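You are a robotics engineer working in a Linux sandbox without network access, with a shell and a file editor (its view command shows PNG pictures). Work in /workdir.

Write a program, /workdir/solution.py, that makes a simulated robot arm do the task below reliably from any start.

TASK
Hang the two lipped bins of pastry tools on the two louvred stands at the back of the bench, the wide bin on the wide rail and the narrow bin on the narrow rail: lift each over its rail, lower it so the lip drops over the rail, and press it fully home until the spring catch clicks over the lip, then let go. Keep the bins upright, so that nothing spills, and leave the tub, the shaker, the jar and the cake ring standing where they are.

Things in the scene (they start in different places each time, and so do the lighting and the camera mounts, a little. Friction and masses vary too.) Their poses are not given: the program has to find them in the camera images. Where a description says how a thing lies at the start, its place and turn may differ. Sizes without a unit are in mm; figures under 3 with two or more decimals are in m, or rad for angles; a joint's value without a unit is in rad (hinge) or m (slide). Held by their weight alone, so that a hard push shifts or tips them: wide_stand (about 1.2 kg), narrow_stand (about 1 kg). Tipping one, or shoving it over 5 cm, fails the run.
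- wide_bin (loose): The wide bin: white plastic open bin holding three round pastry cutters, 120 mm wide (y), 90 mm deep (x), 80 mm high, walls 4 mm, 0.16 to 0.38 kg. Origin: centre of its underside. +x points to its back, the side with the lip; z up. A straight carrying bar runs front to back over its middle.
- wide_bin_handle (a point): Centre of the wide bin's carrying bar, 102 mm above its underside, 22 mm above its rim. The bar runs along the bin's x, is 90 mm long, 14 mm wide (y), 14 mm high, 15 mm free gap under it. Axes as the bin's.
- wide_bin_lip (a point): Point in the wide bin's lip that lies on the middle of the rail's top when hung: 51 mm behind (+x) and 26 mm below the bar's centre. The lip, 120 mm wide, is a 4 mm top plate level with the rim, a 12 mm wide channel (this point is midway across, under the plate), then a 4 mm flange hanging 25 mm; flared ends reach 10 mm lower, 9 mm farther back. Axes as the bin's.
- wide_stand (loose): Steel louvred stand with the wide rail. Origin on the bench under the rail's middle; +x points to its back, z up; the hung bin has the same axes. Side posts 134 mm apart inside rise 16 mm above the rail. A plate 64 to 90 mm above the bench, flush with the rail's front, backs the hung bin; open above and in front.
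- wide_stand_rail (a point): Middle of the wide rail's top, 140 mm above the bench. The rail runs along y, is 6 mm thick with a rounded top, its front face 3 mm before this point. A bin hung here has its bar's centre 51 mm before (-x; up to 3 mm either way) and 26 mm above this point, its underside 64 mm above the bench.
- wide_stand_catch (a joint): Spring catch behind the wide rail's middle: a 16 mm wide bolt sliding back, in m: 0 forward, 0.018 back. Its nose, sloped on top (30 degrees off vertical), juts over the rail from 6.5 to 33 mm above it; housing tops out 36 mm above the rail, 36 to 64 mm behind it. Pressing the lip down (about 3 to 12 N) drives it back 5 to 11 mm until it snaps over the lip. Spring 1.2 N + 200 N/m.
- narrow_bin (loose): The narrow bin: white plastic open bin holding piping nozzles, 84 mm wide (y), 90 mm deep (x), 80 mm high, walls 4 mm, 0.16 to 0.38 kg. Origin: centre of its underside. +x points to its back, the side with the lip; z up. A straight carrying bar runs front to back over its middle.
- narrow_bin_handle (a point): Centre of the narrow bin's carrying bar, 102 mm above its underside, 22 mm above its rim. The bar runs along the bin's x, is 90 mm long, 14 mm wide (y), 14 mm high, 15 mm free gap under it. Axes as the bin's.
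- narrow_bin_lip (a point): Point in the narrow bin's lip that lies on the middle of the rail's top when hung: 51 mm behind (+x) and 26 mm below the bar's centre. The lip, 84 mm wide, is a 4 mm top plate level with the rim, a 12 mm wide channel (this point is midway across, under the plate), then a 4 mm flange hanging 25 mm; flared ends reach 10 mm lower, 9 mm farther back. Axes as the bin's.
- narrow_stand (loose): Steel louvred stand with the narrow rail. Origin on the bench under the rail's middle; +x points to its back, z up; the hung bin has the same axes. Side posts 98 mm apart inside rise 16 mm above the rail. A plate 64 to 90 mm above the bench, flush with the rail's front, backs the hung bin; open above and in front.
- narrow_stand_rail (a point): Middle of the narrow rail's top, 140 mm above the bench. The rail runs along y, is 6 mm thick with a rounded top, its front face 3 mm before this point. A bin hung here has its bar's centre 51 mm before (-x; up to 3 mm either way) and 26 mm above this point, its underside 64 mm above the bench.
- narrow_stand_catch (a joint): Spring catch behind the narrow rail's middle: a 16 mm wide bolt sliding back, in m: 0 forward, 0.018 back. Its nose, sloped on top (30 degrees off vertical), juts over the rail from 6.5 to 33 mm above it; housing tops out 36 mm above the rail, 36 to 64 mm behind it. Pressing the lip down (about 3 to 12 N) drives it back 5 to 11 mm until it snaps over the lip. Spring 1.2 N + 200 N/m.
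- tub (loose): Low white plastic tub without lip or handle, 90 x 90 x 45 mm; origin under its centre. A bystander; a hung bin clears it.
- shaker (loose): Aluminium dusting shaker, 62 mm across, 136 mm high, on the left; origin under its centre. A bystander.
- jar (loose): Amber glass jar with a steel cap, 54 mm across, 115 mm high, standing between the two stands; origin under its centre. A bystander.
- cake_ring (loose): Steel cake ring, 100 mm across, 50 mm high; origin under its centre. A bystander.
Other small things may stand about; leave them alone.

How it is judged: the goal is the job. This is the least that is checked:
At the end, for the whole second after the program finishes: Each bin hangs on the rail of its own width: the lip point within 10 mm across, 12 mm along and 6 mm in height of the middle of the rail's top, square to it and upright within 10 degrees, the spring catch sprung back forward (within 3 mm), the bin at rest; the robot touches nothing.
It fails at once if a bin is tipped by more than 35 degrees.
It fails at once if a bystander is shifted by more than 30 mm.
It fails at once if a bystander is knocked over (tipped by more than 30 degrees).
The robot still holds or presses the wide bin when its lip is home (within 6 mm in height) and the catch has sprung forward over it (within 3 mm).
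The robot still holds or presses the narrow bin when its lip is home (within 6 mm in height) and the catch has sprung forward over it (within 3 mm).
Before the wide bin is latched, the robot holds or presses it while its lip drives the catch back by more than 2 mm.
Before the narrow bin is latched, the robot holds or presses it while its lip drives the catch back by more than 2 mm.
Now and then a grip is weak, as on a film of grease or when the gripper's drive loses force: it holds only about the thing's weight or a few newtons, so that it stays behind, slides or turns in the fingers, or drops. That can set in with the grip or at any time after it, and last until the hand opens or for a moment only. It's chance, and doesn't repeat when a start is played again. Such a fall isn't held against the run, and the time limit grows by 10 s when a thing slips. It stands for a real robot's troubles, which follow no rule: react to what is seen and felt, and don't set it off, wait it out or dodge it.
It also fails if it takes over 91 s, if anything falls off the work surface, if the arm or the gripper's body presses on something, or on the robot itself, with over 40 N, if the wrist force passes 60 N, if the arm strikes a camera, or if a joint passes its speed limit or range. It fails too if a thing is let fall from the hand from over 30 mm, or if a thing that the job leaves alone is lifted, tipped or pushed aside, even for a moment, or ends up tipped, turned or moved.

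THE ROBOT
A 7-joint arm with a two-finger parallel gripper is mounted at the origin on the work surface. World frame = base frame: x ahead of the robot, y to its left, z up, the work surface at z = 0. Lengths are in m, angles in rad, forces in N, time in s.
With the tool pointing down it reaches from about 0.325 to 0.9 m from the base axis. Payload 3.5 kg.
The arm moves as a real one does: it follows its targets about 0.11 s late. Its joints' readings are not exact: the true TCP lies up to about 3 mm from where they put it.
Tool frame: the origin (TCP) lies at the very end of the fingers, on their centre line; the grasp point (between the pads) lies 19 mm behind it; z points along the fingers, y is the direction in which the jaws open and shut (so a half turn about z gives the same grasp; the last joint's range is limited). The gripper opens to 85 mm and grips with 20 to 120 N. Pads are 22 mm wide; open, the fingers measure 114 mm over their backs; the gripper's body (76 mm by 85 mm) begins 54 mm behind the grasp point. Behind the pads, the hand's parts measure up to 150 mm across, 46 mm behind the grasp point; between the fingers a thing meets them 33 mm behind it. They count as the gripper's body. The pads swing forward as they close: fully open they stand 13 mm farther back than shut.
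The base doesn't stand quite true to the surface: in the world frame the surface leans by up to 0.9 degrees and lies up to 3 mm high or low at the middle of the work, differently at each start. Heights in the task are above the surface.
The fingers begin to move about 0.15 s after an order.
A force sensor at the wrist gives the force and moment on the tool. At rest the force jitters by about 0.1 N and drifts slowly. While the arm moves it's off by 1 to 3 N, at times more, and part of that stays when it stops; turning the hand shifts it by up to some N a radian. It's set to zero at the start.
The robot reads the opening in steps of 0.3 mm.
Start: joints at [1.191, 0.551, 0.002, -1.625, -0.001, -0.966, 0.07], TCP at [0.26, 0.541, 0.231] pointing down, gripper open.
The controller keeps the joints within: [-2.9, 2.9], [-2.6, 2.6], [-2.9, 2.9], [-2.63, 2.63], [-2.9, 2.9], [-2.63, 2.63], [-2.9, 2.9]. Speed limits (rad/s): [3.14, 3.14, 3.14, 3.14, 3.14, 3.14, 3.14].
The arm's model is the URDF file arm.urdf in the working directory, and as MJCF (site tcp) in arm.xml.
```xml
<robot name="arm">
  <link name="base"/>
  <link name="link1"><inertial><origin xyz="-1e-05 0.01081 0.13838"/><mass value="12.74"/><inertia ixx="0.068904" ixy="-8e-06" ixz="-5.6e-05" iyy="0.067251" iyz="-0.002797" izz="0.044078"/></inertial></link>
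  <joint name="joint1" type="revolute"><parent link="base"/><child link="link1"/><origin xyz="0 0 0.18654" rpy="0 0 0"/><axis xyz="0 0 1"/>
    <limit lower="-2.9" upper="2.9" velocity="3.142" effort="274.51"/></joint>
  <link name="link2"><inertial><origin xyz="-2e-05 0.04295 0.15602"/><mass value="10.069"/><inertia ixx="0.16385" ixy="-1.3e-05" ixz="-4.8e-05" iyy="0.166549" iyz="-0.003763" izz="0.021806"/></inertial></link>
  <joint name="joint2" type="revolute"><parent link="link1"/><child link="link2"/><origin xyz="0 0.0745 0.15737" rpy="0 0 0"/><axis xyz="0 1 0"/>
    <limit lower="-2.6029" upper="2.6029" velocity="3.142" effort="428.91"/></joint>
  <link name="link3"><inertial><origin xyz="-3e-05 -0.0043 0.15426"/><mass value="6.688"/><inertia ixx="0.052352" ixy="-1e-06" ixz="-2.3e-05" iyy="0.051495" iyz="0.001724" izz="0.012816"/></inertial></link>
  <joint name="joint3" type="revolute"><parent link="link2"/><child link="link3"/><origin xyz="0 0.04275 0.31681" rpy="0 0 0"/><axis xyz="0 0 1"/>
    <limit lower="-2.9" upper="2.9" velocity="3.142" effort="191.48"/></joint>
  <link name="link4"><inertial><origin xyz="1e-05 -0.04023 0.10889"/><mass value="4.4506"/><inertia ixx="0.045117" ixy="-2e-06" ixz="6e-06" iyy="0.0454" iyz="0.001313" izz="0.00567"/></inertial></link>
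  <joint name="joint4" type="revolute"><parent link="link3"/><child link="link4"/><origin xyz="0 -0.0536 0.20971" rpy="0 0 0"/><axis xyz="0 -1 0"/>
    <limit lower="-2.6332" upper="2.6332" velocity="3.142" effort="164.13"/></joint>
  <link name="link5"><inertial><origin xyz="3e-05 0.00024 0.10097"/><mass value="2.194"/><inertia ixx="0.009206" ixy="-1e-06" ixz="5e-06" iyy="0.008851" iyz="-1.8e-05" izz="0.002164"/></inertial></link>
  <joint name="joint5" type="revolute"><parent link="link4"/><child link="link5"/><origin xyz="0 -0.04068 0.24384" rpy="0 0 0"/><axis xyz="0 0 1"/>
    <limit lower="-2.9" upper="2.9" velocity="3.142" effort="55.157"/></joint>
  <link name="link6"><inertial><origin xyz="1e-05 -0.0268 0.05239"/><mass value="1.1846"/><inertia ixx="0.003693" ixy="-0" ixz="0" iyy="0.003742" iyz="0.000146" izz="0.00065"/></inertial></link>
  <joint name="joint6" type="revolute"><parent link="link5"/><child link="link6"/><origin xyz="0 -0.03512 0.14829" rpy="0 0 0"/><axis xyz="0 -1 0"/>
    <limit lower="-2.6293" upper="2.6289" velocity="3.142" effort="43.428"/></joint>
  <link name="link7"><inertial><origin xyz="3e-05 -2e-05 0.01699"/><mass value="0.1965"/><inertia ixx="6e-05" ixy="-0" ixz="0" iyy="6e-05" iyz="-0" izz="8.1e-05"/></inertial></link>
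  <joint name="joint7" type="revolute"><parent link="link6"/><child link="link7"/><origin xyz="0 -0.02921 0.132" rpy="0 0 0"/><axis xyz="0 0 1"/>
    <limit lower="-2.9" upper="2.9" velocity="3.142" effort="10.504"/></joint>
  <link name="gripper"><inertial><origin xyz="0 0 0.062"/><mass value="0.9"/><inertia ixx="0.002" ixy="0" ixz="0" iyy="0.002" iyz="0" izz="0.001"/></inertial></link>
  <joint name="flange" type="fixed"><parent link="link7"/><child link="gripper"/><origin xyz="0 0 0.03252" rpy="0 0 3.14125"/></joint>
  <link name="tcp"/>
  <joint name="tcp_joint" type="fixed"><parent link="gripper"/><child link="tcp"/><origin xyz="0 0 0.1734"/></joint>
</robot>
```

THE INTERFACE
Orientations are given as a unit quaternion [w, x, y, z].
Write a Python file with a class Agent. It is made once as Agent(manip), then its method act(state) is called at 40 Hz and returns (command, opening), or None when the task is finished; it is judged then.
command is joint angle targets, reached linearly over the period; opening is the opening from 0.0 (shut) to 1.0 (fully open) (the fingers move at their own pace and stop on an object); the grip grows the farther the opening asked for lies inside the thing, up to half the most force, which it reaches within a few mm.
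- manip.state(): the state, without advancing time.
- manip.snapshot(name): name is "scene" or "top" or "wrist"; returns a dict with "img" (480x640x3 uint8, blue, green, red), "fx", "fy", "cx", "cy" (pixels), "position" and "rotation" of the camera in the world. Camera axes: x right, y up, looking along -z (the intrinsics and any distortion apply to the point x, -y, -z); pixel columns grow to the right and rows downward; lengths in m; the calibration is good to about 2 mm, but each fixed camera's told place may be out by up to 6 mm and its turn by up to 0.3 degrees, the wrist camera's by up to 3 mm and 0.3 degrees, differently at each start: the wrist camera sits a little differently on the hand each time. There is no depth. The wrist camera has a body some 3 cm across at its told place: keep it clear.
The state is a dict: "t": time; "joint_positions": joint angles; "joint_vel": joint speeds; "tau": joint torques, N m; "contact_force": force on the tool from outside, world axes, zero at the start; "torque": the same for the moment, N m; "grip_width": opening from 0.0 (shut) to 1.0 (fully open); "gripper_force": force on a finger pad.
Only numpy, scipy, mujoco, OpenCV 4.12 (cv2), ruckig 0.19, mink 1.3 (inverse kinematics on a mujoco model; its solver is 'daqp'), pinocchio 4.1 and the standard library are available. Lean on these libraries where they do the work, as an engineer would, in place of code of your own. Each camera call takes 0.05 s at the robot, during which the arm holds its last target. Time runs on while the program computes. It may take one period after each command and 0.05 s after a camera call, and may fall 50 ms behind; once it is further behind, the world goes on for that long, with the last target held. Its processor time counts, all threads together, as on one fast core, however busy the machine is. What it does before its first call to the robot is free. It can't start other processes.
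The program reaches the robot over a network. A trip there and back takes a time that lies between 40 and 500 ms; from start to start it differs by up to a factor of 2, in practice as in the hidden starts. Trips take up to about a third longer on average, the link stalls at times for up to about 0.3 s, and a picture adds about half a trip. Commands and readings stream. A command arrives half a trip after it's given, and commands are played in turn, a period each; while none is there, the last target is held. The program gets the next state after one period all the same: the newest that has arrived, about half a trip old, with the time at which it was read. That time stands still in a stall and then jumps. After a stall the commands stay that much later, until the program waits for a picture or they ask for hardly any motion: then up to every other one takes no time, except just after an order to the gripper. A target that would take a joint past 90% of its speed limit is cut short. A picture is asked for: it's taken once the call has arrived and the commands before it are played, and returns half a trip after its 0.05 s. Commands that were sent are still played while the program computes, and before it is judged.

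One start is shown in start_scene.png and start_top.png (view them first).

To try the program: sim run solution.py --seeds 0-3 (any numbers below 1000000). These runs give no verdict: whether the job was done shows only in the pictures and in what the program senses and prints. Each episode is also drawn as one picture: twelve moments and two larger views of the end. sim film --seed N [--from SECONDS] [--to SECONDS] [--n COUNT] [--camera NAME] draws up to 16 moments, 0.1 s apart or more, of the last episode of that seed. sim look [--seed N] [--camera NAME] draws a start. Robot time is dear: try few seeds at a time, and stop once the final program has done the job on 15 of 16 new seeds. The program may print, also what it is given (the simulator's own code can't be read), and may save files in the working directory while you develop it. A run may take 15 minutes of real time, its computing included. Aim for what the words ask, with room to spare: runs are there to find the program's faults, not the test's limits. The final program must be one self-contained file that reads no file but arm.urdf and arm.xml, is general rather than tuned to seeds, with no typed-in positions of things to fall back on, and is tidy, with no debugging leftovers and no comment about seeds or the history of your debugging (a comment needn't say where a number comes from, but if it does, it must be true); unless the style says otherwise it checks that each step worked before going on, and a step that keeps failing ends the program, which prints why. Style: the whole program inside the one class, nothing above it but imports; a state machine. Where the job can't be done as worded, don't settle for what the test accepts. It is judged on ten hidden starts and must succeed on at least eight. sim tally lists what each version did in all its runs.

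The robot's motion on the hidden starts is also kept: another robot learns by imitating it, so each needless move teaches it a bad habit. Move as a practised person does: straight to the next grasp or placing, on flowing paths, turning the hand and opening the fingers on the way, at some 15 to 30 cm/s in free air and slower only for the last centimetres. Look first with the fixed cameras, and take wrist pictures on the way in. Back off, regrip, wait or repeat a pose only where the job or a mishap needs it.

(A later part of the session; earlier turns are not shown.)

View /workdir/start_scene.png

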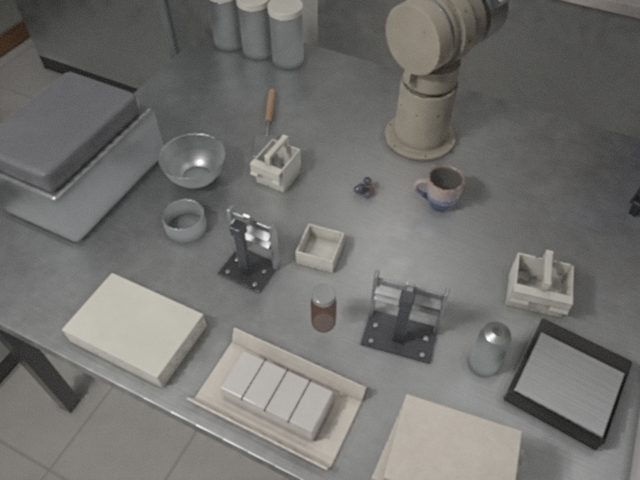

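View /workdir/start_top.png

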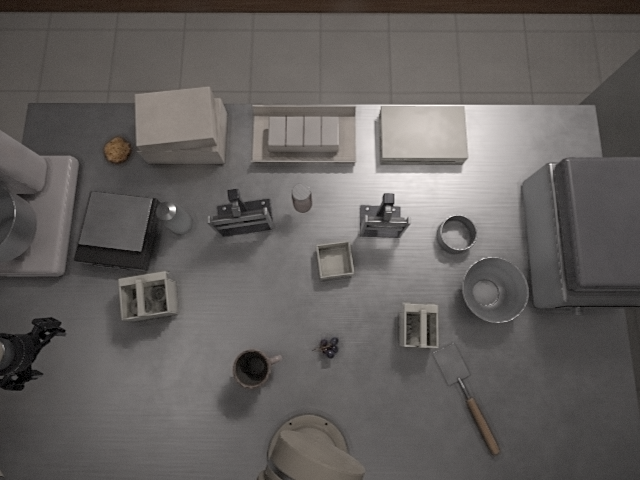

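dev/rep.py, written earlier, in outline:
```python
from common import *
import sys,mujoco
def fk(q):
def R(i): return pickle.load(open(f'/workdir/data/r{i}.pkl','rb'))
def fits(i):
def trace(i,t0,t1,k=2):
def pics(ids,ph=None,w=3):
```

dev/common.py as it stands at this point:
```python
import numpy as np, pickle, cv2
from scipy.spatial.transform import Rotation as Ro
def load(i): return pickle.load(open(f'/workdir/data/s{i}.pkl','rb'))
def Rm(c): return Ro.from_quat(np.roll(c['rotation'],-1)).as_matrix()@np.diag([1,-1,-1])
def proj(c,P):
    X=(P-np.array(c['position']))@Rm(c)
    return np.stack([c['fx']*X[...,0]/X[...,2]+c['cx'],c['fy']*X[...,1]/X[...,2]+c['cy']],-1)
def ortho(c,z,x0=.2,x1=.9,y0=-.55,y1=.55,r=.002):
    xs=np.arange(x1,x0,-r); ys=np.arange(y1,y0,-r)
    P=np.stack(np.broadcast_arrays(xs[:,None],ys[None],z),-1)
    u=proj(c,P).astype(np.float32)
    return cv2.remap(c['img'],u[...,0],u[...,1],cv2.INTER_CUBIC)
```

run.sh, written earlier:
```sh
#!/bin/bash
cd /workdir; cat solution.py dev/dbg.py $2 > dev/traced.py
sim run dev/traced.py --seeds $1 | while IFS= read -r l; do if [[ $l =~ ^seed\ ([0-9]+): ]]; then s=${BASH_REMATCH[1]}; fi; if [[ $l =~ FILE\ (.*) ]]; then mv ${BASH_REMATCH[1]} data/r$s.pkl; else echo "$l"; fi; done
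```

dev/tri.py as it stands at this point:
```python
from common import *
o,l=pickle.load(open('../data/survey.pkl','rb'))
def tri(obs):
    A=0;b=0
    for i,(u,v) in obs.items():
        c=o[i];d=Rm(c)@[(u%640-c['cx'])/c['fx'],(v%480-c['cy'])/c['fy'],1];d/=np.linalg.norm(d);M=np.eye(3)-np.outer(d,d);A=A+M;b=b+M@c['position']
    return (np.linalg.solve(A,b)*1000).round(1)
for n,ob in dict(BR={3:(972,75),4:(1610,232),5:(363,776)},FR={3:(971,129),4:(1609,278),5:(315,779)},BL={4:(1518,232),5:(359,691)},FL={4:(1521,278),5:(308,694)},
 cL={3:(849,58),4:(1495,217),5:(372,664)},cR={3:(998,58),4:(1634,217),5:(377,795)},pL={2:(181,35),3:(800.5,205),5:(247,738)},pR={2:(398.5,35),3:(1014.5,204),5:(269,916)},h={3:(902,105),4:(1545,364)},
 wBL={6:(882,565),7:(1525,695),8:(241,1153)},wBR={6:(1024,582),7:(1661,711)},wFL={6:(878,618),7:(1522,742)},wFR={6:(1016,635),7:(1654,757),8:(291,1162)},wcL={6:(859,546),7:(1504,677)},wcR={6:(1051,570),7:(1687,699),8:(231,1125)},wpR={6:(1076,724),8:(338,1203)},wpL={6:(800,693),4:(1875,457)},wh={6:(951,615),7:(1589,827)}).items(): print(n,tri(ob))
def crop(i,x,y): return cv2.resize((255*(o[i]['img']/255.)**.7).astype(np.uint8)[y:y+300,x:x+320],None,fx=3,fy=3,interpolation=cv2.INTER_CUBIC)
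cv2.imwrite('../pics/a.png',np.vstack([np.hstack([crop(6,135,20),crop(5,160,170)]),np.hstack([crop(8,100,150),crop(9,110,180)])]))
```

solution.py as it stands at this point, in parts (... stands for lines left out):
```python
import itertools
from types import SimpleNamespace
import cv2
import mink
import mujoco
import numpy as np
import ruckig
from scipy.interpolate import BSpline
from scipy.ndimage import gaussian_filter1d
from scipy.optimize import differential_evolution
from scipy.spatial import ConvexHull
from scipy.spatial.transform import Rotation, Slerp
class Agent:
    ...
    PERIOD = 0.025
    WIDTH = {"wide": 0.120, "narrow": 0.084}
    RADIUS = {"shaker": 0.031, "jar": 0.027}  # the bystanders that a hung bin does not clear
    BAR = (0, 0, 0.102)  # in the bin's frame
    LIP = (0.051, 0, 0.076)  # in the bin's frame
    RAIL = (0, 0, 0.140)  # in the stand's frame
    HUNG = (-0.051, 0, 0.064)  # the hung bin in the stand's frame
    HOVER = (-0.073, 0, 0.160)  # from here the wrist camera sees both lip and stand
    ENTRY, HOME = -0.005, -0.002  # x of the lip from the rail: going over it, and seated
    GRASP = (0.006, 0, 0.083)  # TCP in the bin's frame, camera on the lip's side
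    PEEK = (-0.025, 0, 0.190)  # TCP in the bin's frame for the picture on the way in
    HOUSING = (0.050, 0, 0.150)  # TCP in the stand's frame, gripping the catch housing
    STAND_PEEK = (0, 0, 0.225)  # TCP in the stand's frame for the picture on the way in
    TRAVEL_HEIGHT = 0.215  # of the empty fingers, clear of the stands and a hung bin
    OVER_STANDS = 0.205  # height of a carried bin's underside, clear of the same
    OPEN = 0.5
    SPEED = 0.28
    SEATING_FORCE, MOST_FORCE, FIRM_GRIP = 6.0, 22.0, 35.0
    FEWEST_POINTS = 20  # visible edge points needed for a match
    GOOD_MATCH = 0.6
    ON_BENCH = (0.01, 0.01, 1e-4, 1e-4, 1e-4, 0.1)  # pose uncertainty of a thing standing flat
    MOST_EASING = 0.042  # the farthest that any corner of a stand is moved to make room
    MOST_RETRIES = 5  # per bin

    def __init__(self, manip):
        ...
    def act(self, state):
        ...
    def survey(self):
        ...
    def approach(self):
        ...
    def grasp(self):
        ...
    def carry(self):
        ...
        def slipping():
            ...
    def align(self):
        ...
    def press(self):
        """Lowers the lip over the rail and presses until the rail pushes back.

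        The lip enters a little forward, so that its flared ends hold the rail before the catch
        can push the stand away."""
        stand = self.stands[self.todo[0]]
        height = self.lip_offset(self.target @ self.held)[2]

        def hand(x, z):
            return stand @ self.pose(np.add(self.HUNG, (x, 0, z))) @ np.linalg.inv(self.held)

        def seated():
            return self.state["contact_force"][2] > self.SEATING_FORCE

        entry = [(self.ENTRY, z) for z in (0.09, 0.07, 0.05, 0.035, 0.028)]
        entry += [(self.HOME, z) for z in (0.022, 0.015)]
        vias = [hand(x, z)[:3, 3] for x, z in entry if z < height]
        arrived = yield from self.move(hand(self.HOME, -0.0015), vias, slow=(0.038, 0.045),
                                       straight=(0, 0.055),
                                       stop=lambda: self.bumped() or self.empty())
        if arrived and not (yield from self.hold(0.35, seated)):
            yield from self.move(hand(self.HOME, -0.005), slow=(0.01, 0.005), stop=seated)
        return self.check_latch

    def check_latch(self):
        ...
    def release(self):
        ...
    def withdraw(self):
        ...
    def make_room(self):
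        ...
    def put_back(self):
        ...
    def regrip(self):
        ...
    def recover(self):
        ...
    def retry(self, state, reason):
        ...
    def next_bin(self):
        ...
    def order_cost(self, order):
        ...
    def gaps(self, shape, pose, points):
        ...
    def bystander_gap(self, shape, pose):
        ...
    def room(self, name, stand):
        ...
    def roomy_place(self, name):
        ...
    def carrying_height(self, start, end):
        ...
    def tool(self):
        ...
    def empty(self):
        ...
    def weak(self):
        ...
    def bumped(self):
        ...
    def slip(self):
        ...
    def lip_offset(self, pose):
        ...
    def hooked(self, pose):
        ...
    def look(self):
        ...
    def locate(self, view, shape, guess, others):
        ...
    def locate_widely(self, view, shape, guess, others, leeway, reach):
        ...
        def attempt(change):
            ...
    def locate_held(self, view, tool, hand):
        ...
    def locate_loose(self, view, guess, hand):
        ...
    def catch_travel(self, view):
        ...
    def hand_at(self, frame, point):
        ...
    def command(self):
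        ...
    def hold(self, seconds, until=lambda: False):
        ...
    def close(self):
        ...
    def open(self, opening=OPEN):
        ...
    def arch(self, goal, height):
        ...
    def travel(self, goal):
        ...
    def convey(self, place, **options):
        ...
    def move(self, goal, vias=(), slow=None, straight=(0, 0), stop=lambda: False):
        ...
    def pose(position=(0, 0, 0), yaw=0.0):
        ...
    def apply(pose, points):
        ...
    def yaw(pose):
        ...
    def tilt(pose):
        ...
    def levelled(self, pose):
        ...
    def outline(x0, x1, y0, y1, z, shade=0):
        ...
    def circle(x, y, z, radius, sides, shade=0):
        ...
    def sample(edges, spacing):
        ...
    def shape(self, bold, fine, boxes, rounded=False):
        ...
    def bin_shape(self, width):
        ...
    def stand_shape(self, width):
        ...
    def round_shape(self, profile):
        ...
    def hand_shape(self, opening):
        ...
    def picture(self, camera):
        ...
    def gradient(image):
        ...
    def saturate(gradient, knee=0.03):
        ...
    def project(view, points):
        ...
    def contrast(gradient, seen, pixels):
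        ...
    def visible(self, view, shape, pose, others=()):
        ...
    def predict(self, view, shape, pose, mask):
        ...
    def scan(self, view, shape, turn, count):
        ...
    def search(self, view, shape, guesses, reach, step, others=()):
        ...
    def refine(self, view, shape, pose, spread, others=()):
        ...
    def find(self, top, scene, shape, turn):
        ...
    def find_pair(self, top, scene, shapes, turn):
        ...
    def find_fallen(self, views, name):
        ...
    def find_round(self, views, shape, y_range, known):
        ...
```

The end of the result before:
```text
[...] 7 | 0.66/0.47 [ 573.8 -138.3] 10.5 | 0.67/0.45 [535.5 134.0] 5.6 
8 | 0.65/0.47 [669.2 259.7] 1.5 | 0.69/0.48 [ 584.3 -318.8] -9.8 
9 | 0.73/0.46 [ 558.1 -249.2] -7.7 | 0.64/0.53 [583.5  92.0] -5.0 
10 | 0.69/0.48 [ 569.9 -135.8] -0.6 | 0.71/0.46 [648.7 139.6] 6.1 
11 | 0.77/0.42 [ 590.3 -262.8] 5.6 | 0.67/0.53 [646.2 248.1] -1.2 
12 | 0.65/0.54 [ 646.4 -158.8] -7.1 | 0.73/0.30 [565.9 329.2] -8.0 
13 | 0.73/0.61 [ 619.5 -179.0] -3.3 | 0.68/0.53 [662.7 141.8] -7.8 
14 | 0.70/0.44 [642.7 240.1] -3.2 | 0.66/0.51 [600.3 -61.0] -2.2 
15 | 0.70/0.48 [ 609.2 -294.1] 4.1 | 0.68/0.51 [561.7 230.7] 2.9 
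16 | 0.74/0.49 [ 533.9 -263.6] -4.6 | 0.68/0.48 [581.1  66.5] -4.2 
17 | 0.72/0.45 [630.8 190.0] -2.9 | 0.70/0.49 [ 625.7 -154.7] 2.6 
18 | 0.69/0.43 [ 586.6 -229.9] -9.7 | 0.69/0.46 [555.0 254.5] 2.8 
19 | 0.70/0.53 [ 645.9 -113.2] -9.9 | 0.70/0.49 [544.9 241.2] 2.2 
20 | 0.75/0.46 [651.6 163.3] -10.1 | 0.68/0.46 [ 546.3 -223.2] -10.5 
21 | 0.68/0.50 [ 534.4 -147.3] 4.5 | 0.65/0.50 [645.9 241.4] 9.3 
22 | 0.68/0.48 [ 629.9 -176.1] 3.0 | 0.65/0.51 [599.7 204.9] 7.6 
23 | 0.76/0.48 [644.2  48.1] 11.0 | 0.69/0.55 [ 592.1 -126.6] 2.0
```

```bash
cd /workdir/dev; sed -i 's/hand(self.HOME, -0.0015)/hand(self.HOME, -0.002)/' ../solution.py; for s in 1 4 23 6-8; do ./run.sh $s; done; python -c "
from rep import *
for i in (1,4): fits(i)
pics((1,4),('make_room','align'))"
```

```text
seed 1: ran (30.89 s, 3.17 s of it while the program computed)
  peaks (forces smoothed over 0.04 s; joint_speed as a share of its limit): {'wrist_N': 9.91, 'joint_speed': 0.5}
  printed:
    A bystander is where the narrow bin must hang: easing its stand aside.
    catch -0.2 lip [-1.9  0.1 -0.5] F [-2.  -0.9  7.7]
    The narrow bin is hung and latched.
    catch -0.6 lip [-1.5 -0.3 -0.2] F [-1.6  1.1  6. ]
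    The wide bin is hung and latched.
    survey@0.0 make_room@0.0 approach@8.5 grasp@10.8 carry@12.9 align@14.5 press@14.6 check_latch@17.0 release@17.0 approach@17.9 grasp@19.3 carry@21.4 align@24.4 press@24.5 check_latch@27.1 release@27.2 withdraw@28.1 None@28.9
seed 1 drawn, picture: /workdir/pics/film_33_1.png
1 run
seed 4: ran (30.97 s, 3.04 s of it while the program computed)
  peaks (forces smoothed over 0.04 s; joint_speed as a share of its limit): {'wrist_N': 12.01, 'joint_speed': 0.42}
  printed:
    A bystander is where the wide bin must hang: easing its stand aside.
    catch -0.2 lip [-1.3 -0.8 -0. ] F [-1.9  0.3  6.1]
    The wide bin is hung and latched.
    catch -0.4 lip [-1.3 -0.6  0.2] F [-1.8  2.   7.4]
    The narrow bin is hung and latched.
    survey@0.0 make_room@0.0 approach@8.7 grasp@10.7 carry@12.8 align@14.2 press@14.2 check_latch@16.9 release@17.0 approach@17.8 grasp@20.5 carry@22.6 align@24.3 press@24.4 check_latch@27.3 release@27.4 withdraw@28.2 None@29.1
seed 4 drawn, picture: /workdir/pics/film_34_4.png
1 run
seed 23: ran (15.21 s, 1.94 s of it while the program computed)
  peaks (forces smoothed over 0.04 s; joint_speed as a share of its limit): {'wrist_N': 12.92, 'joint_speed': 0.23}
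  printed:
    catch -0.8 lip [-1.8 -1.2 -0.3] F [-3.4  0.5 12.7]
    The narrow bin is hung and latched.
    Stopping: the wide bin cannot be hung without disturbing a bystander.
    survey@0.0 approach@0.0 grasp@4.5 carry@6.5 align@8.1 press@8.1 check_latch@11.4 release@11.4 withdraw@12.2 None@13.3
seed 23 drawn, picture: /workdir/pics/film_35_23.png
1 run
seed 6: ran (23.14 s, 2.26 s of it while the program computed)
  peaks (forces smoothed over 0.04 s; joint_speed as a share of its limit): {'wrist_N': 11.77, 'joint_speed': 0.36}
  printed:
    catch -0.6 lip [-0.7 -0.3  0.1] F [-2.3 -0.2  7.1]
    The wide bin is hung and latched.
    catch -0.2 lip [-1.  -0.6 -0.2] F [-2.1  1.5 11.4]
    The narrow bin is hung and latched.
    survey@0.0 approach@0.0 grasp@3.8 carry@5.9 align@7.5 press@7.6 check_latch@10.0 release@10.0 approach@10.9 grasp@12.5 carry@14.6 align@16.1 press@16.1 check_latch@19.4 release@19.5 withdraw@20.3 None@21.2
seed 7: ran (25.96 s, 2.26 s of it while the program computed)
  peaks (forces smoothed over 0.04 s; joint_speed as a share of its limit): {'wrist_N': 7.83, 'joint_speed': 0.32}
  printed:
    catch 0.2 lip [-1.  -0.9 -0.3] F [-2.3  0.9  6.9]
    The wide bin is hung and latched.
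    catch -0.4 lip [-1.5 -0.3 -0.2] F [-1.9 -0.1  7.5]
    The narrow bin is hung and latched.
    survey@0.0 approach@0.0 grasp@3.9 carry@6.0 align@9.0 press@9.1 check_latch@11.6 release@11.7 approach@12.7 grasp@14.4 carry@16.6 align@19.2 press@19.2 check_latch@22.1 release@22.2 withdraw@23.1 None@24.0
seed 8: ran (26.02 s, 2.38 s of it while the program computed)
  peaks (forces smoothed over 0.04 s; joint_speed as a share of its limit): {'wrist_N': 6.49, 'joint_speed': 0.28}
  printed:
    catch 0.0 lip [-1.1 -0.7  0.6] F [-1.4  1.9  6.3]
    The narrow bin is hung and latched.
    catch -0.2 lip [-0.7 -0.5 -0.1] F [-2.2  0.1  6.2]
    The wide bin is hung and latched.
    survey@0.0 approach@0.0 grasp@6.0 carry@8.3 align@9.9 press@10.0 check_latch@12.6 release@12.7 approach@13.4 grasp@15.3 carry@17.3 align@19.4 press@19.5 check_latch@22.4 release@22.5 withdraw@23.3 None@24.2
seed 6 drawn, picture: /workdir/pics/film_38_6.png
seed 7 drawn, picture: /workdir/pics/film_38_7.png
seed 8 drawn, picture: /workdir/pics/film_38_8.png
3 run
1 3 4.3 make_room narrow_stand 0.70 [589.3 334.1   1.2] [-0.2 -0.0 -3.0] 
1 4 8.5 make_room narrow_stand 0.77 [590.1 307.4   0.7] [-0.0  0.3 17.9] 
1 5 10.8 approach narrow_bin 0.90 [380.1 310.0   3.0] [ -0.2   0.5 -18.2] bar in hand [ 25.2  -2.5 -87.3] [-0.4  0.6 -0.5]
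1 6 14.6 align narrow_bin 0.79 [519.0 289.2 159.9] [ 0.6 -0.2 17.7] bar in hand [-6.1  3.2 18.2] [ 0.6 -0.5 -0.1]
1 6 14.6 align narrow_stand 0.91 [590.2 305.4   0.4] [-0.1  1.0 18.2] lip [-25.8   5.3  95.2] [ 0.7 -1.1 -0.5]
1 7 17.0 check_latch narrow_bin 0.78 [542.9 290.3  64.6] [-0.1  0.1 18.3] bar in hand [-6.1  3.5 18.2] [ 0.5 -1.2 -0.0]
1 7 17.0 check_latch narrow_stand 0.79 [590.7 305.9   1.0] [-0.1  1.1 18.5] lip [-1.9  0.1 -0.5] [-0.0 -1.0 -0.1]
1 8 19.3 approach wide_bin 0.85 [593.1 145.7   0.7] [-0.1  0.3 -3.4] bar in hand [ 24.7  -1.9 -87.7] [-0.1  0.3 -0.6]
1 9 24.5 align wide_bin 0.82 [ 526.1 -305.8  159.1] [ 0.0  0.1 10.4] bar in hand [-5.8  3.5 18.0] [-0.1  0.0  0.1]
1 9 24.5 align wide_stand 0.94 [ 595.0 -304.0    1.0] [-0.1  1.2  9.5] lip [-22.1  10.1  93.5] [ 0.1 -1.1  0.9]
1 10 27.2 check_latch wide_bin 0.76 [ 545.6 -312.3   65.9] [0.0 1.1 9.6] bar in hand [-5.5  3.4 18.7] [ 0.1 -0.0  0.1]
1 10 27.2 check_latch wide_stand 0.89 [ 595.7 -303.8    1.1] [-0.1  1.3  9.6] lip [-1.5 -0.3 -0.2] [ 0.1 -0.2  0.0]
4 3 4.4 make_room wide_stand 0.76 [633.7 292.9  -0.2] [ -0.3   0.1 -10.3] 
4 4 8.7 make_room wide_stand 0.82 [630.5 270.1   0.3] [-0.3  0.5 -3.5] 
4 5 10.7 approach wide_bin 0.94 [492.5 256.3   1.2] [  0.0  -0.1 -15.9] bar in hand [ 32.7  -0.3 -90.0] [-0.2  0.1 -0.6]
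4 6 14.2 align wide_bin 0.87 [557.9 275.2 159.5] [-0.2  0.5 -3.4] bar in hand [-5.9  0.9 18.2] [ 0.2 -0.1  0.1]
4 6 14.2 align wide_stand 0.86 [630.5 268.6   0.4] [-0.3  0.7 -3.5] lip [-24.0   1.4  94.4] [ 0.1 -0.2  0.1]
4 7 17.0 check_latch wide_bin 0.79 [580.8 272.5  64.1] [-0.0 -0.3 -3.6] bar in hand [-6.0  0.9 18.1] [ 0.4 -0.9  0.0]
4 7 17.0 check_latch wide_stand 0.78 [630.6 269.3   0.3] [-0.4  0.9 -3.5] lip [-1.3 -0.8 -0.0] [ 0.4 -1.1 -0.1]
4 8 20.5 approach narrow_bin 0.91 [ 418.2 -193.6    2.8] [ 0.6  0.3 44.2] bar in hand [ 31.0  -3.6 -87.1] [ 0.7  0.4 -0.7]
4 9 24.4 align narrow_bin 0.95 [ 553.6 -224.8  157.9] [-0.3  0.3 -7.9] bar in hand [-5.9  1.4 17.8] [-0.3  0.1  0.1]
4 9 24.4 align narrow_stand 0.96 [ 634.8 -237.8    1.1] [-0.4  0.6 -8.2] lip [-33.5   0.5  92.2] [ 0.1 -0.4  0.3]
4 10 27.4 check_latch narrow_bin 0.88 [ 585.4 -230.9   64.7] [-0.6 -0.3 -8.1] bar in hand [-5.8  1.4 18.1] [-0.5 -0.7  0.2]
4 10 27.4 check_latch narrow_stand 0.78 [ 634.9 -237.5    0.8] [-0.4  0.8 -8.1] lip [-1.3 -0.6  0.2] [-0.2 -1.1  0.0]
```

```bash
cd /workdir/dev; cat >> rep.py <<'E'
def diffs(ids,w=3,k=1.4):
    ims=[]
    for i in ids:
        t=[c for n,_,_,c in R(i)['shots'] if n=='top'];a,b=[(255*(cv2.cvtColor(c['img'],6)/255.)**.7).astype(np.uint8) for c in (t[0],t[-1])]
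        im=cv2.resize(np.dstack([b,b,a])[130:400,80:540],None,fx=k,fy=k,interpolation=cv2.INTER_CUBIC);cv2.putText(im,str(i),(5,20),0,.7,(0,255,255),2);ims.append(im)
    while len(ims)%w: ims.append(ims[0]*0)
    cv2.imwrite('/workdir/pics/b.png',np.vstack([np.hstack(ims[j:j+w]) for j in range(0,len(ims),w)]))
E
python -c "
from rep import *
diffs((1,4,23,6,7,8))
t=[s['t'] for s,T,n in R(8)['log'] if n=='press'][0];trace(8,t+.8,t+3.6,3)"
```

View /workdir/pics/a.png

View /workdir/pics/b.png

```text
10.82 press [ 534.1 -308.7  217.5] [ 522.0 -308.1  242.6] [-1.4  1.1 -1.9] [ 0.0  0.8 -0.1] 0.152 58.4
10.88 press [ 533.9 -308.7  205.2] [ 525.3 -308.3  241.5] [-0.1  1.2 -2.6] [-0.2  0.1 -0.0] 0.152 58.4
10.97 press [ 533.8 -308.8  195.7] [ 530.6 -308.4  237.1] [-1.9  1.2 -1.7] [ 0.1  0.2 -0.1] 0.152 58.4
11.02 press [ 533.7 -308.8  189.1] [ 533.2 -308.7  232.6] [ 0.5  1.3 -1.4] [ 0.0 -0.2 -0.1] 0.152 58.5
11.02 press [ 533.6 -308.8  184.9] [ 533.2 -308.7  232.6] [ 0.5  1.3 -1.4] [ 0.0 -0.2 -0.1] 0.152 58.5
11.02 press [ 533.6 -308.9  181.4] [ 533.2 -308.7  232.6] [ 0.5  1.3 -1.4] [ 0.0 -0.2 -0.1] 0.152 58.5
11.28 press [ 534.0 -309.0  178.1] [ 531.6 -307.2  195.3] [-0.5  2.2 -3.9] [ 0.6  0.7 -0.1] 0.152 58.4
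11.33 press [ 534.9 -309.2  174.9] [ 532.7 -308.1  196.4] [-0.4 -0.0 -1.9] [-0.2 -0.1 -0.1] 0.152 58.4
11.42 press [ 535.8 -309.3  171.6] [ 535.1 -309.4  196.9] [ 0.3  0.8 -1.2] [-0.3 -0.5 -0.1] 0.152 58.4
11.50 press [ 536.1 -309.4  168.2] [ 534.9 -309.1  191.4] [ 0.8  0.6 -2.1] [ 0.0 -0.1 -0.1] 0.152 58.4
11.56 press [ 536.2 -309.5  164.9] [ 533.8 -308.6  186.6] [ 0.3  1.1 -2.3] [ 0.1  0.3 -0.1] 0.152 58.4
11.63 press [ 536.2 -309.5  161.5] [ 533.0 -308.3  182.2] [-1.7  1.5 -1.7] [ 0.7  3.0 -0.2] 0.152 58.6
11.72 press [ 536.2 -309.5  158.1] [ 533.7 -308.6  178.1] [-2.0  1.3 -1.8] [ 0.7  3.6 -0.1] 0.152 58.6
11.80 press [ 536.1 -309.5  154.8] [ 534.6 -309.0  174.9] [-2.2  0.4 -1.0] [ 0.6  4.0 -0.0] 0.152 58.6
11.87 press [ 536.1 -309.5  152.0] [ 535.5 -309.2  172.0] [-2.4  1.2 -1.3] [0.7 4.1 0.0] 0.152 58.6
11.93 press [ 536.1 -309.6  149.8] [ 536.1 -309.3  168.9] [-1.2  1.4 -1.9] [ 0.7  2.7 -0.1] 0.152 58.6
12.03 press [ 536.0 -309.6  148.5] [ 536.3 -309.4  164.8] [-1.7  0.8 -1.6] [0.5 3.5 0.1] 0.152 58.6
12.10 press [ 536.0 -309.6  148.0] [ 536.3 -309.4  161.5] [-1.7  1.9 -1.8] [0.5 3.4 0.1] 0.152 58.6
12.17 press [ 536.0 -309.6  147.9] [ 536.2 -309.3  158.5] [-2.8  1.6 -1.0] [0.5 3.4 0.1] 0.152 58.6
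12.24 press [ 536.0 -309.6  147.9] [ 536.2 -309.3  155.2] [-2.4  0.7 -1.5] [0.5 3.3 0.1] 0.152 58.6
12.32 press [ 536.0 -309.6  147.9] [ 536.4 -309.3  152.2] [-0.9  1.9 -2.1] [ 0.4  0.7 -0.1] 0.152 58.5
12.36 press [ 536.0 -309.6  147.9] [ 537.0 -309.5  150.9] [ 0.4  0.8 -2.0] [-0.3 -0.5 -0.0] 0.152 58.5
12.47 press [ 536.0 -309.6  147.9] [ 537.0 -309.7  149.3] [-0.7  1.8  4.4] [ 3.7 -1.6  0.6] 0.152 59.3
12.54 press [ 536.0 -309.6  147.9] [ 537.0 -309.8  149.1] [-1.5  1.9  5.7] [ 3.7 -1.3  0.4] 0.152 59.6
12.62 check_latch [ 536.0 -309.6  147.9] [ 537.0 -309.9  149.1] [-1.4  1.9  6.1] [ 3.9 -1.5  0.6] 0.152 59.6
12.68 release [ 536.0 -309.6  147.9] [ 537.0 -309.9  149.1] [-1.6  1.9  6.0] [ 4.0 -1.4  0.6] 0.152 59.6
13.17 release [ 536.0 -309.6  147.9] [ 537.0 -309.9  149.1] [-1.5  1.9  6.2] [ 3.9 -1.3  0.6] 0.152 59.7
13.24 release [ 536.0 -309.6  147.9] [ 537.0 -309.9  149.1] [-1.4  1.9  6.3] [ 3.8 -1.3  0.6] 0.152 59.7
13.28 release [ 536.0 -309.6  147.9] [ 537.0 -309.9  149.1] [-1.5  2.0  6.4] [ 3.9 -1.3  0.6] 0.152 59.7
13.39 release [ 536.0 -309.6  147.9] [ 537.1 -310.0  149.0] [-0.4  0.4  0.3] [-0.3 -0.2 -0.0] 0.180 0.0
13.47 approach [ 536.0 -309.6  148.0] [ 536.5 -309.7  148.1] [-0.6  0.8 -0.2] [-0.0  0.1 -0.1] 0.307 0.0
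13.55 approach [ 536.0 -309.6  149.5] [ 536.4 -309.6  148.0] [ 0.0  0.7 -0.0] [ 0.0  0.1 -0.1] 0.451 0.0
```

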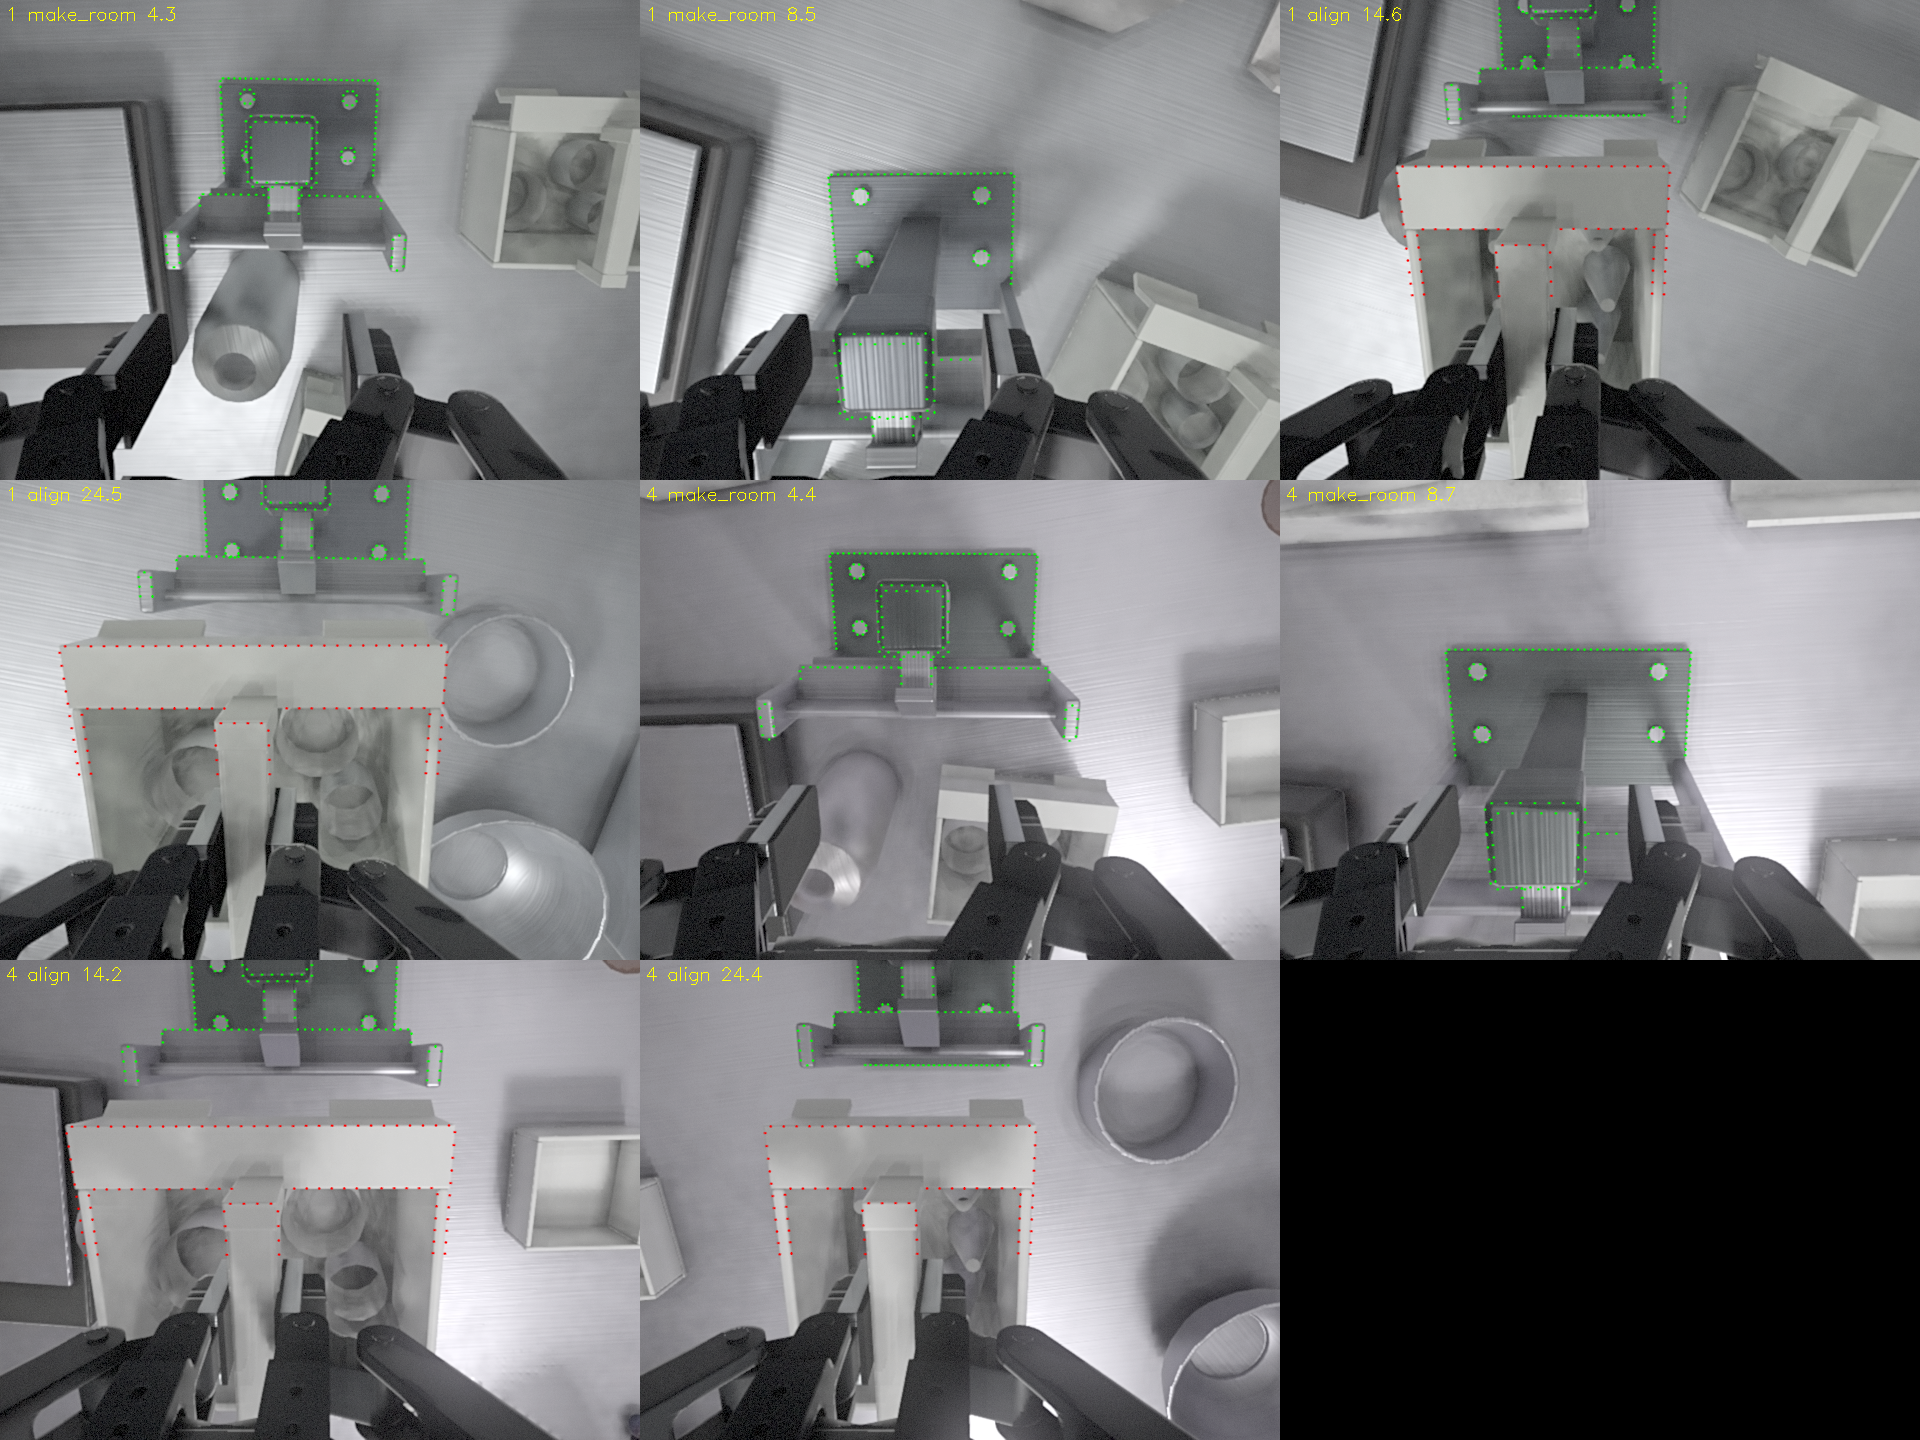

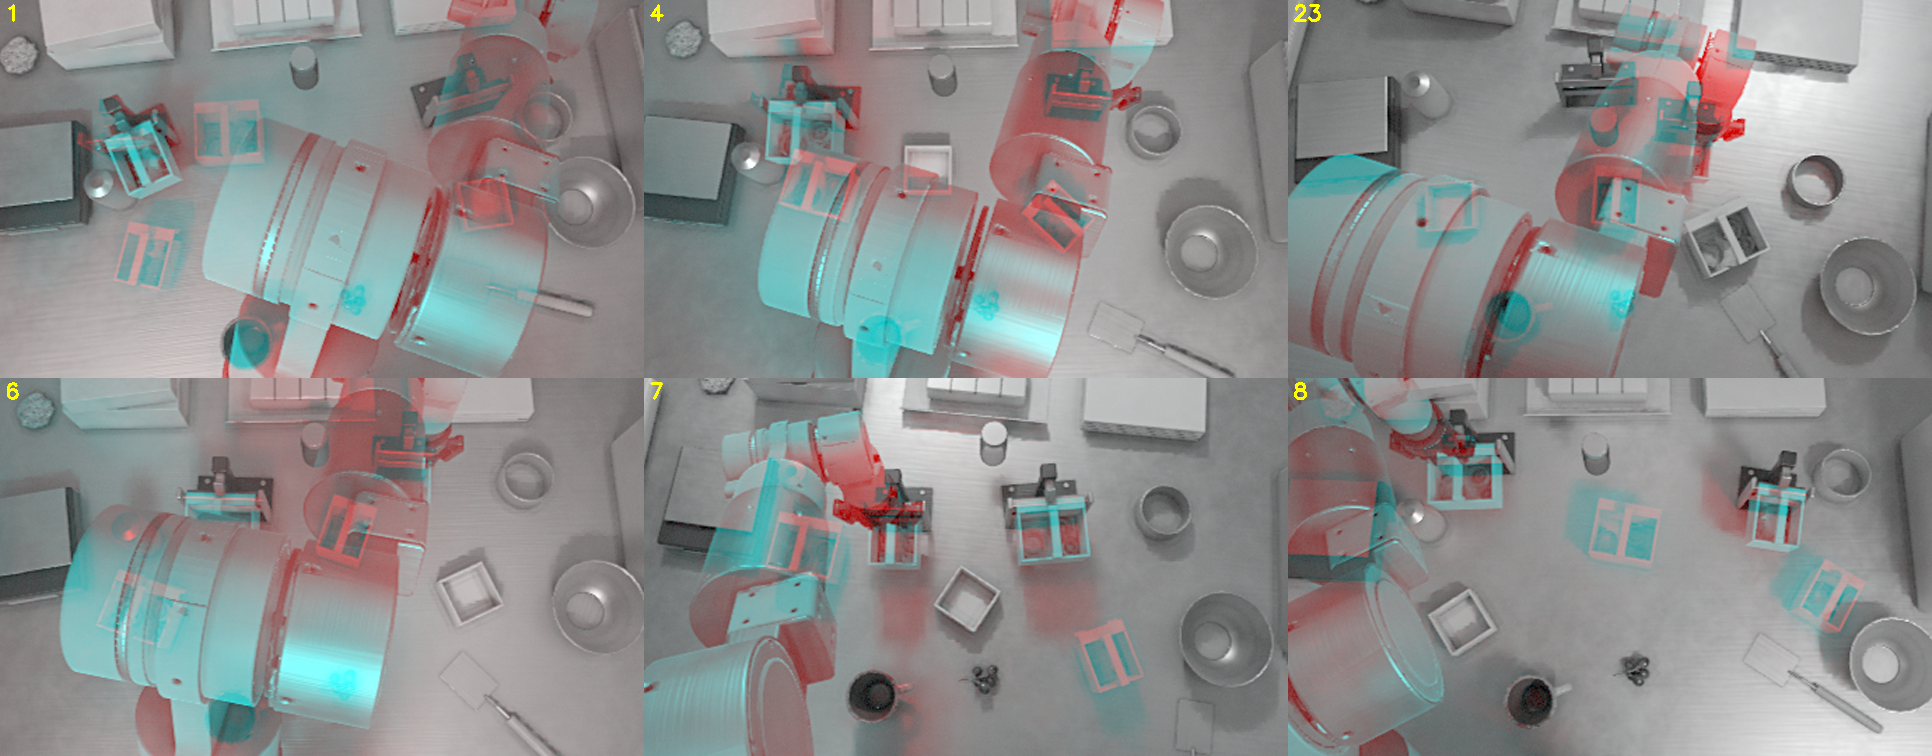

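```bash
cd /workdir/dev; export OMP_NUM_THREADS=1; sed -i 's/= 6.0, 22.0, 35.0/= 3.0, 22.0, 35.0/' ../solution.py
python - <<'E'
from common import *
from scipy.optimize import least_squares
o,l=pickle.load(open('../data/survey.pkl','rb'))
P={10:[(0,95),(40,140),(85,168),(140,178),(190,172),(225,155),(275,100),(293,50)],11:[(640,88),(560,105),(495,160),(462,220),(458,260),(480,325),(530,370),(600,390)]}
def f(x):
    r=[]
    for i,ps in P.items():
        c=o[i]
        for u,v in ps:
            d=Rm(c)@[(u-c['cx'])/c['fx'],(v-c['cy'])/c['fy'],1];p=c['position']+d*(x[2]-c['position'][2])/d[2];r.append(np.hypot(*(p[:2]-x[:2]))-x[3])
    return r
print(least_squares(f,[.4,-.5,.07,.085]).x)
E
./run.sh 9-18 | grep -v -e drawn -e printed -e "hung and"
```

```text
[ 0.40887586 -0.51294441  0.07863442  0.08241987]
seed 9: ran (22.5 s, 2.38 s of it while the program computed)
  peaks (forces smoothed over 0.04 s; joint_speed as a share of its limit): {'wrist_N': 10.03, 'joint_speed': 0.37}
    catch -0.8 lip [-1.8 -0.2  0.1] F [-2.5 -0.4  8.8]
    catch -0.8 lip [-0.6 -0.8  0.1] F [-2.3  0.9  9.6]
    survey@0.0 approach@0.0 grasp@4.5 carry@6.5 align@8.0 press@8.1 check_latch@10.3 release@10.4 approach@11.2 grasp@13.1 carry@15.2 align@16.6 press@16.7 check_latch@19.0 release@19.1 withdraw@19.8 None@20.7
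seed 10: ran (29.17 s, 2.42 s of it while the program computed)
  peaks (forces smoothed over 0.04 s; joint_speed as a share of its limit): {'wrist_N': 9.13, 'joint_speed': 0.51}
    Trying again: the narrow bin is loose in the fingers.
    catch -0.4 lip [-0.9 -0.3  0.1] F [-2.6  0.1  7.6]
    catch 0.0 lip [-1.2 -0.7  0.3] F [-2.7  1.   8.4]
    survey@0.0 approach@0.0 grasp@3.9 carry@6.0 align@7.7 put_back@7.8 regrip@10.3 grasp@10.7 carry@12.2 align@13.9 press@14.0 check_latch@16.3 release@16.4 approach@17.2 grasp@19.6 carry@21.6 align@23.3 press@23.3 check_latch@25.6 release@25.7 withdraw@26.5 None@27.3
seed 11: ran (25.52 s, 2.5 s of it while the program computed)
  peaks (forces smoothed over 0.04 s; joint_speed as a share of its limit): {'wrist_N': 9.1, 'joint_speed': 0.26}
    catch -0.2 lip [-1.4 -1.6  0.4] F [-2.4  0.9  8.9]
    catch -0.2 lip [-1.2 -0.6 -0. ] F [-0.4  2.   9.1]
    survey@0.0 approach@0.0 grasp@3.9 carry@6.2 align@7.7 press@7.8 check_latch@11.0 release@11.1 approach@11.9 grasp@13.6 carry@15.9 align@18.4 press@18.4 check_latch@21.7 release@21.8 withdraw@22.7 None@23.6
seed 12: ran (25.04 s, 2.43 s of it while the program computed)
  peaks (forces smoothed over 0.04 s; joint_speed as a share of its limit): {'wrist_N': 15.68, 'joint_speed': 0.34}
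    catch -0.4 lip [-2.4 -0.6 -0.4] F [-3.9  3.3 15.2]
    catch 0.0 lip [-1.3 -0.3 -0.1] F [-2.3  0.5  6.3]
    survey@0.0 approach@0.0 grasp@4.2 carry@6.5 align@9.2 press@9.2 check_latch@11.5 release@11.6 approach@12.5 grasp@13.9 carry@16.0 align@18.7 press@18.7 check_latch@21.2 release@21.3 withdraw@22.2 None@23.0
seed 13: ran (23.36 s, 2.27 s of it while the program computed)
  peaks (forces smoothed over 0.04 s; joint_speed as a share of its limit): {'wrist_N': 6.5, 'joint_speed': 0.23}
    catch 0.2 lip [-1.4 -0.6  0.2] F [-0.6  1.   5.8]
    catch -0.2 lip [-1.1 -0.4  0.1] F [-1.1  1.7  6.3]
    survey@0.0 approach@0.0 grasp@3.5 carry@5.6 align@7.6 press@7.7 check_latch@10.6 release@10.6 approach@11.5 grasp@13.3 carry@15.4 align@16.8 press@16.9 check_latch@19.4 release@19.5 withdraw@20.4 None@21.2
seed 14: ran (23.58 s, 2.33 s of it while the program computed)
  peaks (forces smoothed over 0.04 s; joint_speed as a share of its limit): {'wrist_N': 7.79, 'joint_speed': 0.35}
    catch -0.6 lip [-1.6 -0.7 -0.2] F [-2.5  1.1  7.4]
    catch -1.0 lip [-2.5 -0.8  0.1] F [-2.   0.5  6.6]
    survey@0.0 approach@0.0 grasp@3.6 carry@5.6 align@7.2 press@7.3 check_latch@10.3 release@10.4 approach@11.2 grasp@13.1 carry@15.1 align@16.6 press@16.7 check_latch@19.8 release@19.9 withdraw@20.8 None@21.7
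seed 15: ran (26.67 s, 2.38 s of it while the program computed)
  peaks (forces smoothed over 0.04 s; joint_speed as a share of its limit): {'wrist_N': 12.52, 'joint_speed': 0.22}
    catch -0.8 lip [-2.4 -0.6 -0.5] F [-1.8  1.9 10.7]
    catch -0.6 lip [-1.8 -0.6 -0.6] F [-3.6  0.  12.3]
    survey@0.0 approach@0.0 grasp@4.0 carry@6.1 align@8.7 press@8.7 check_latch@12.3 release@12.4 approach@13.1 grasp@16.2 carry@18.2 align@19.7 press@19.8 check_latch@23.2 release@23.3 withdraw@24.1 None@24.9
seed 16: ran (23.84 s, 2.37 s of it while the program computed)
  peaks (forces smoothed over 0.04 s; joint_speed as a share of its limit): {'wrist_N': 8.62, 'joint_speed': 0.56}
    catch -0.4 lip [-0.9  0.2  0.2] F [-1.6  0.7  5.4]
    catch -0.6 lip [-1.3 -0.9  0.1] F [-1.3  1.4  8.6]
    survey@0.0 approach@0.0 grasp@3.7 carry@5.8 align@8.8 press@8.8 check_latch@11.2 release@11.3 approach@12.0 grasp@13.5 carry@15.5 align@17.1 press@17.2 check_latch@20.4 release@20.4 withdraw@21.2 None@22.1
seed 17: ran (25.13 s, 2.27 s of it while the program computed)
  peaks (forces smoothed over 0.04 s; joint_speed as a share of its limit): {'wrist_N': 9.2, 'joint_speed': 0.24}
    catch -0.6 lip [-1.2 -0.4 -0.2] F [-2.7 -0.2  8.8]
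    catch -0.8 lip [-1.5 -0.7  0.2] F [-1.8  0.3  6.9]
    survey@0.0 approach@0.0 grasp@5.0 carry@7.2 align@9.7 press@9.7 check_latch@12.0 release@12.0 approach@12.8 grasp@14.6 carry@16.6 align@19.1 press@19.2 check_latch@21.6 release@21.6 withdraw@22.4 None@23.3
seed 18: ran (36.13 s, 6.78 s of it while the program computed)
  peaks (forces smoothed over 0.04 s; joint_speed as a share of its limit): {'wrist_N': 9.41, 'joint_speed': 0.32}
    catch 0.2 lip [-0.8 -0.6  0. ] F [-1.9  1.   7.4]
    catch 11.8 lip [-2.  -0.5 -0.4] F [-1.5 -0.2  5.6]
    Trying again: the catch has not closed over the narrow bin.
    catch 11.8 lip [-1.8  0.8 -1.6] F [1.  0.3 4.7]
    Trying again: the catch has not closed over the narrow bin.
    catch 0.0 lip [-1.9  1.2 -1.6] F [0.2 0.5 2.6]
    survey@0.0 approach@0.0 grasp@4.0 carry@6.3 align@9.0 press@9.1 check_latch@11.4 release@11.5 approach@12.4 grasp@14.2 carry@16.4 align@18.5 press@18.6 check_latch@21.0 regrip@21.1 grasp@22.1 press@23.5 check_latch@24.0 regrip@24.1 recover@25.1 grasp@29.9 press@31.7 check_latch@32.3 release@32.4 withdraw@33.3 None@34.1
10 run
```

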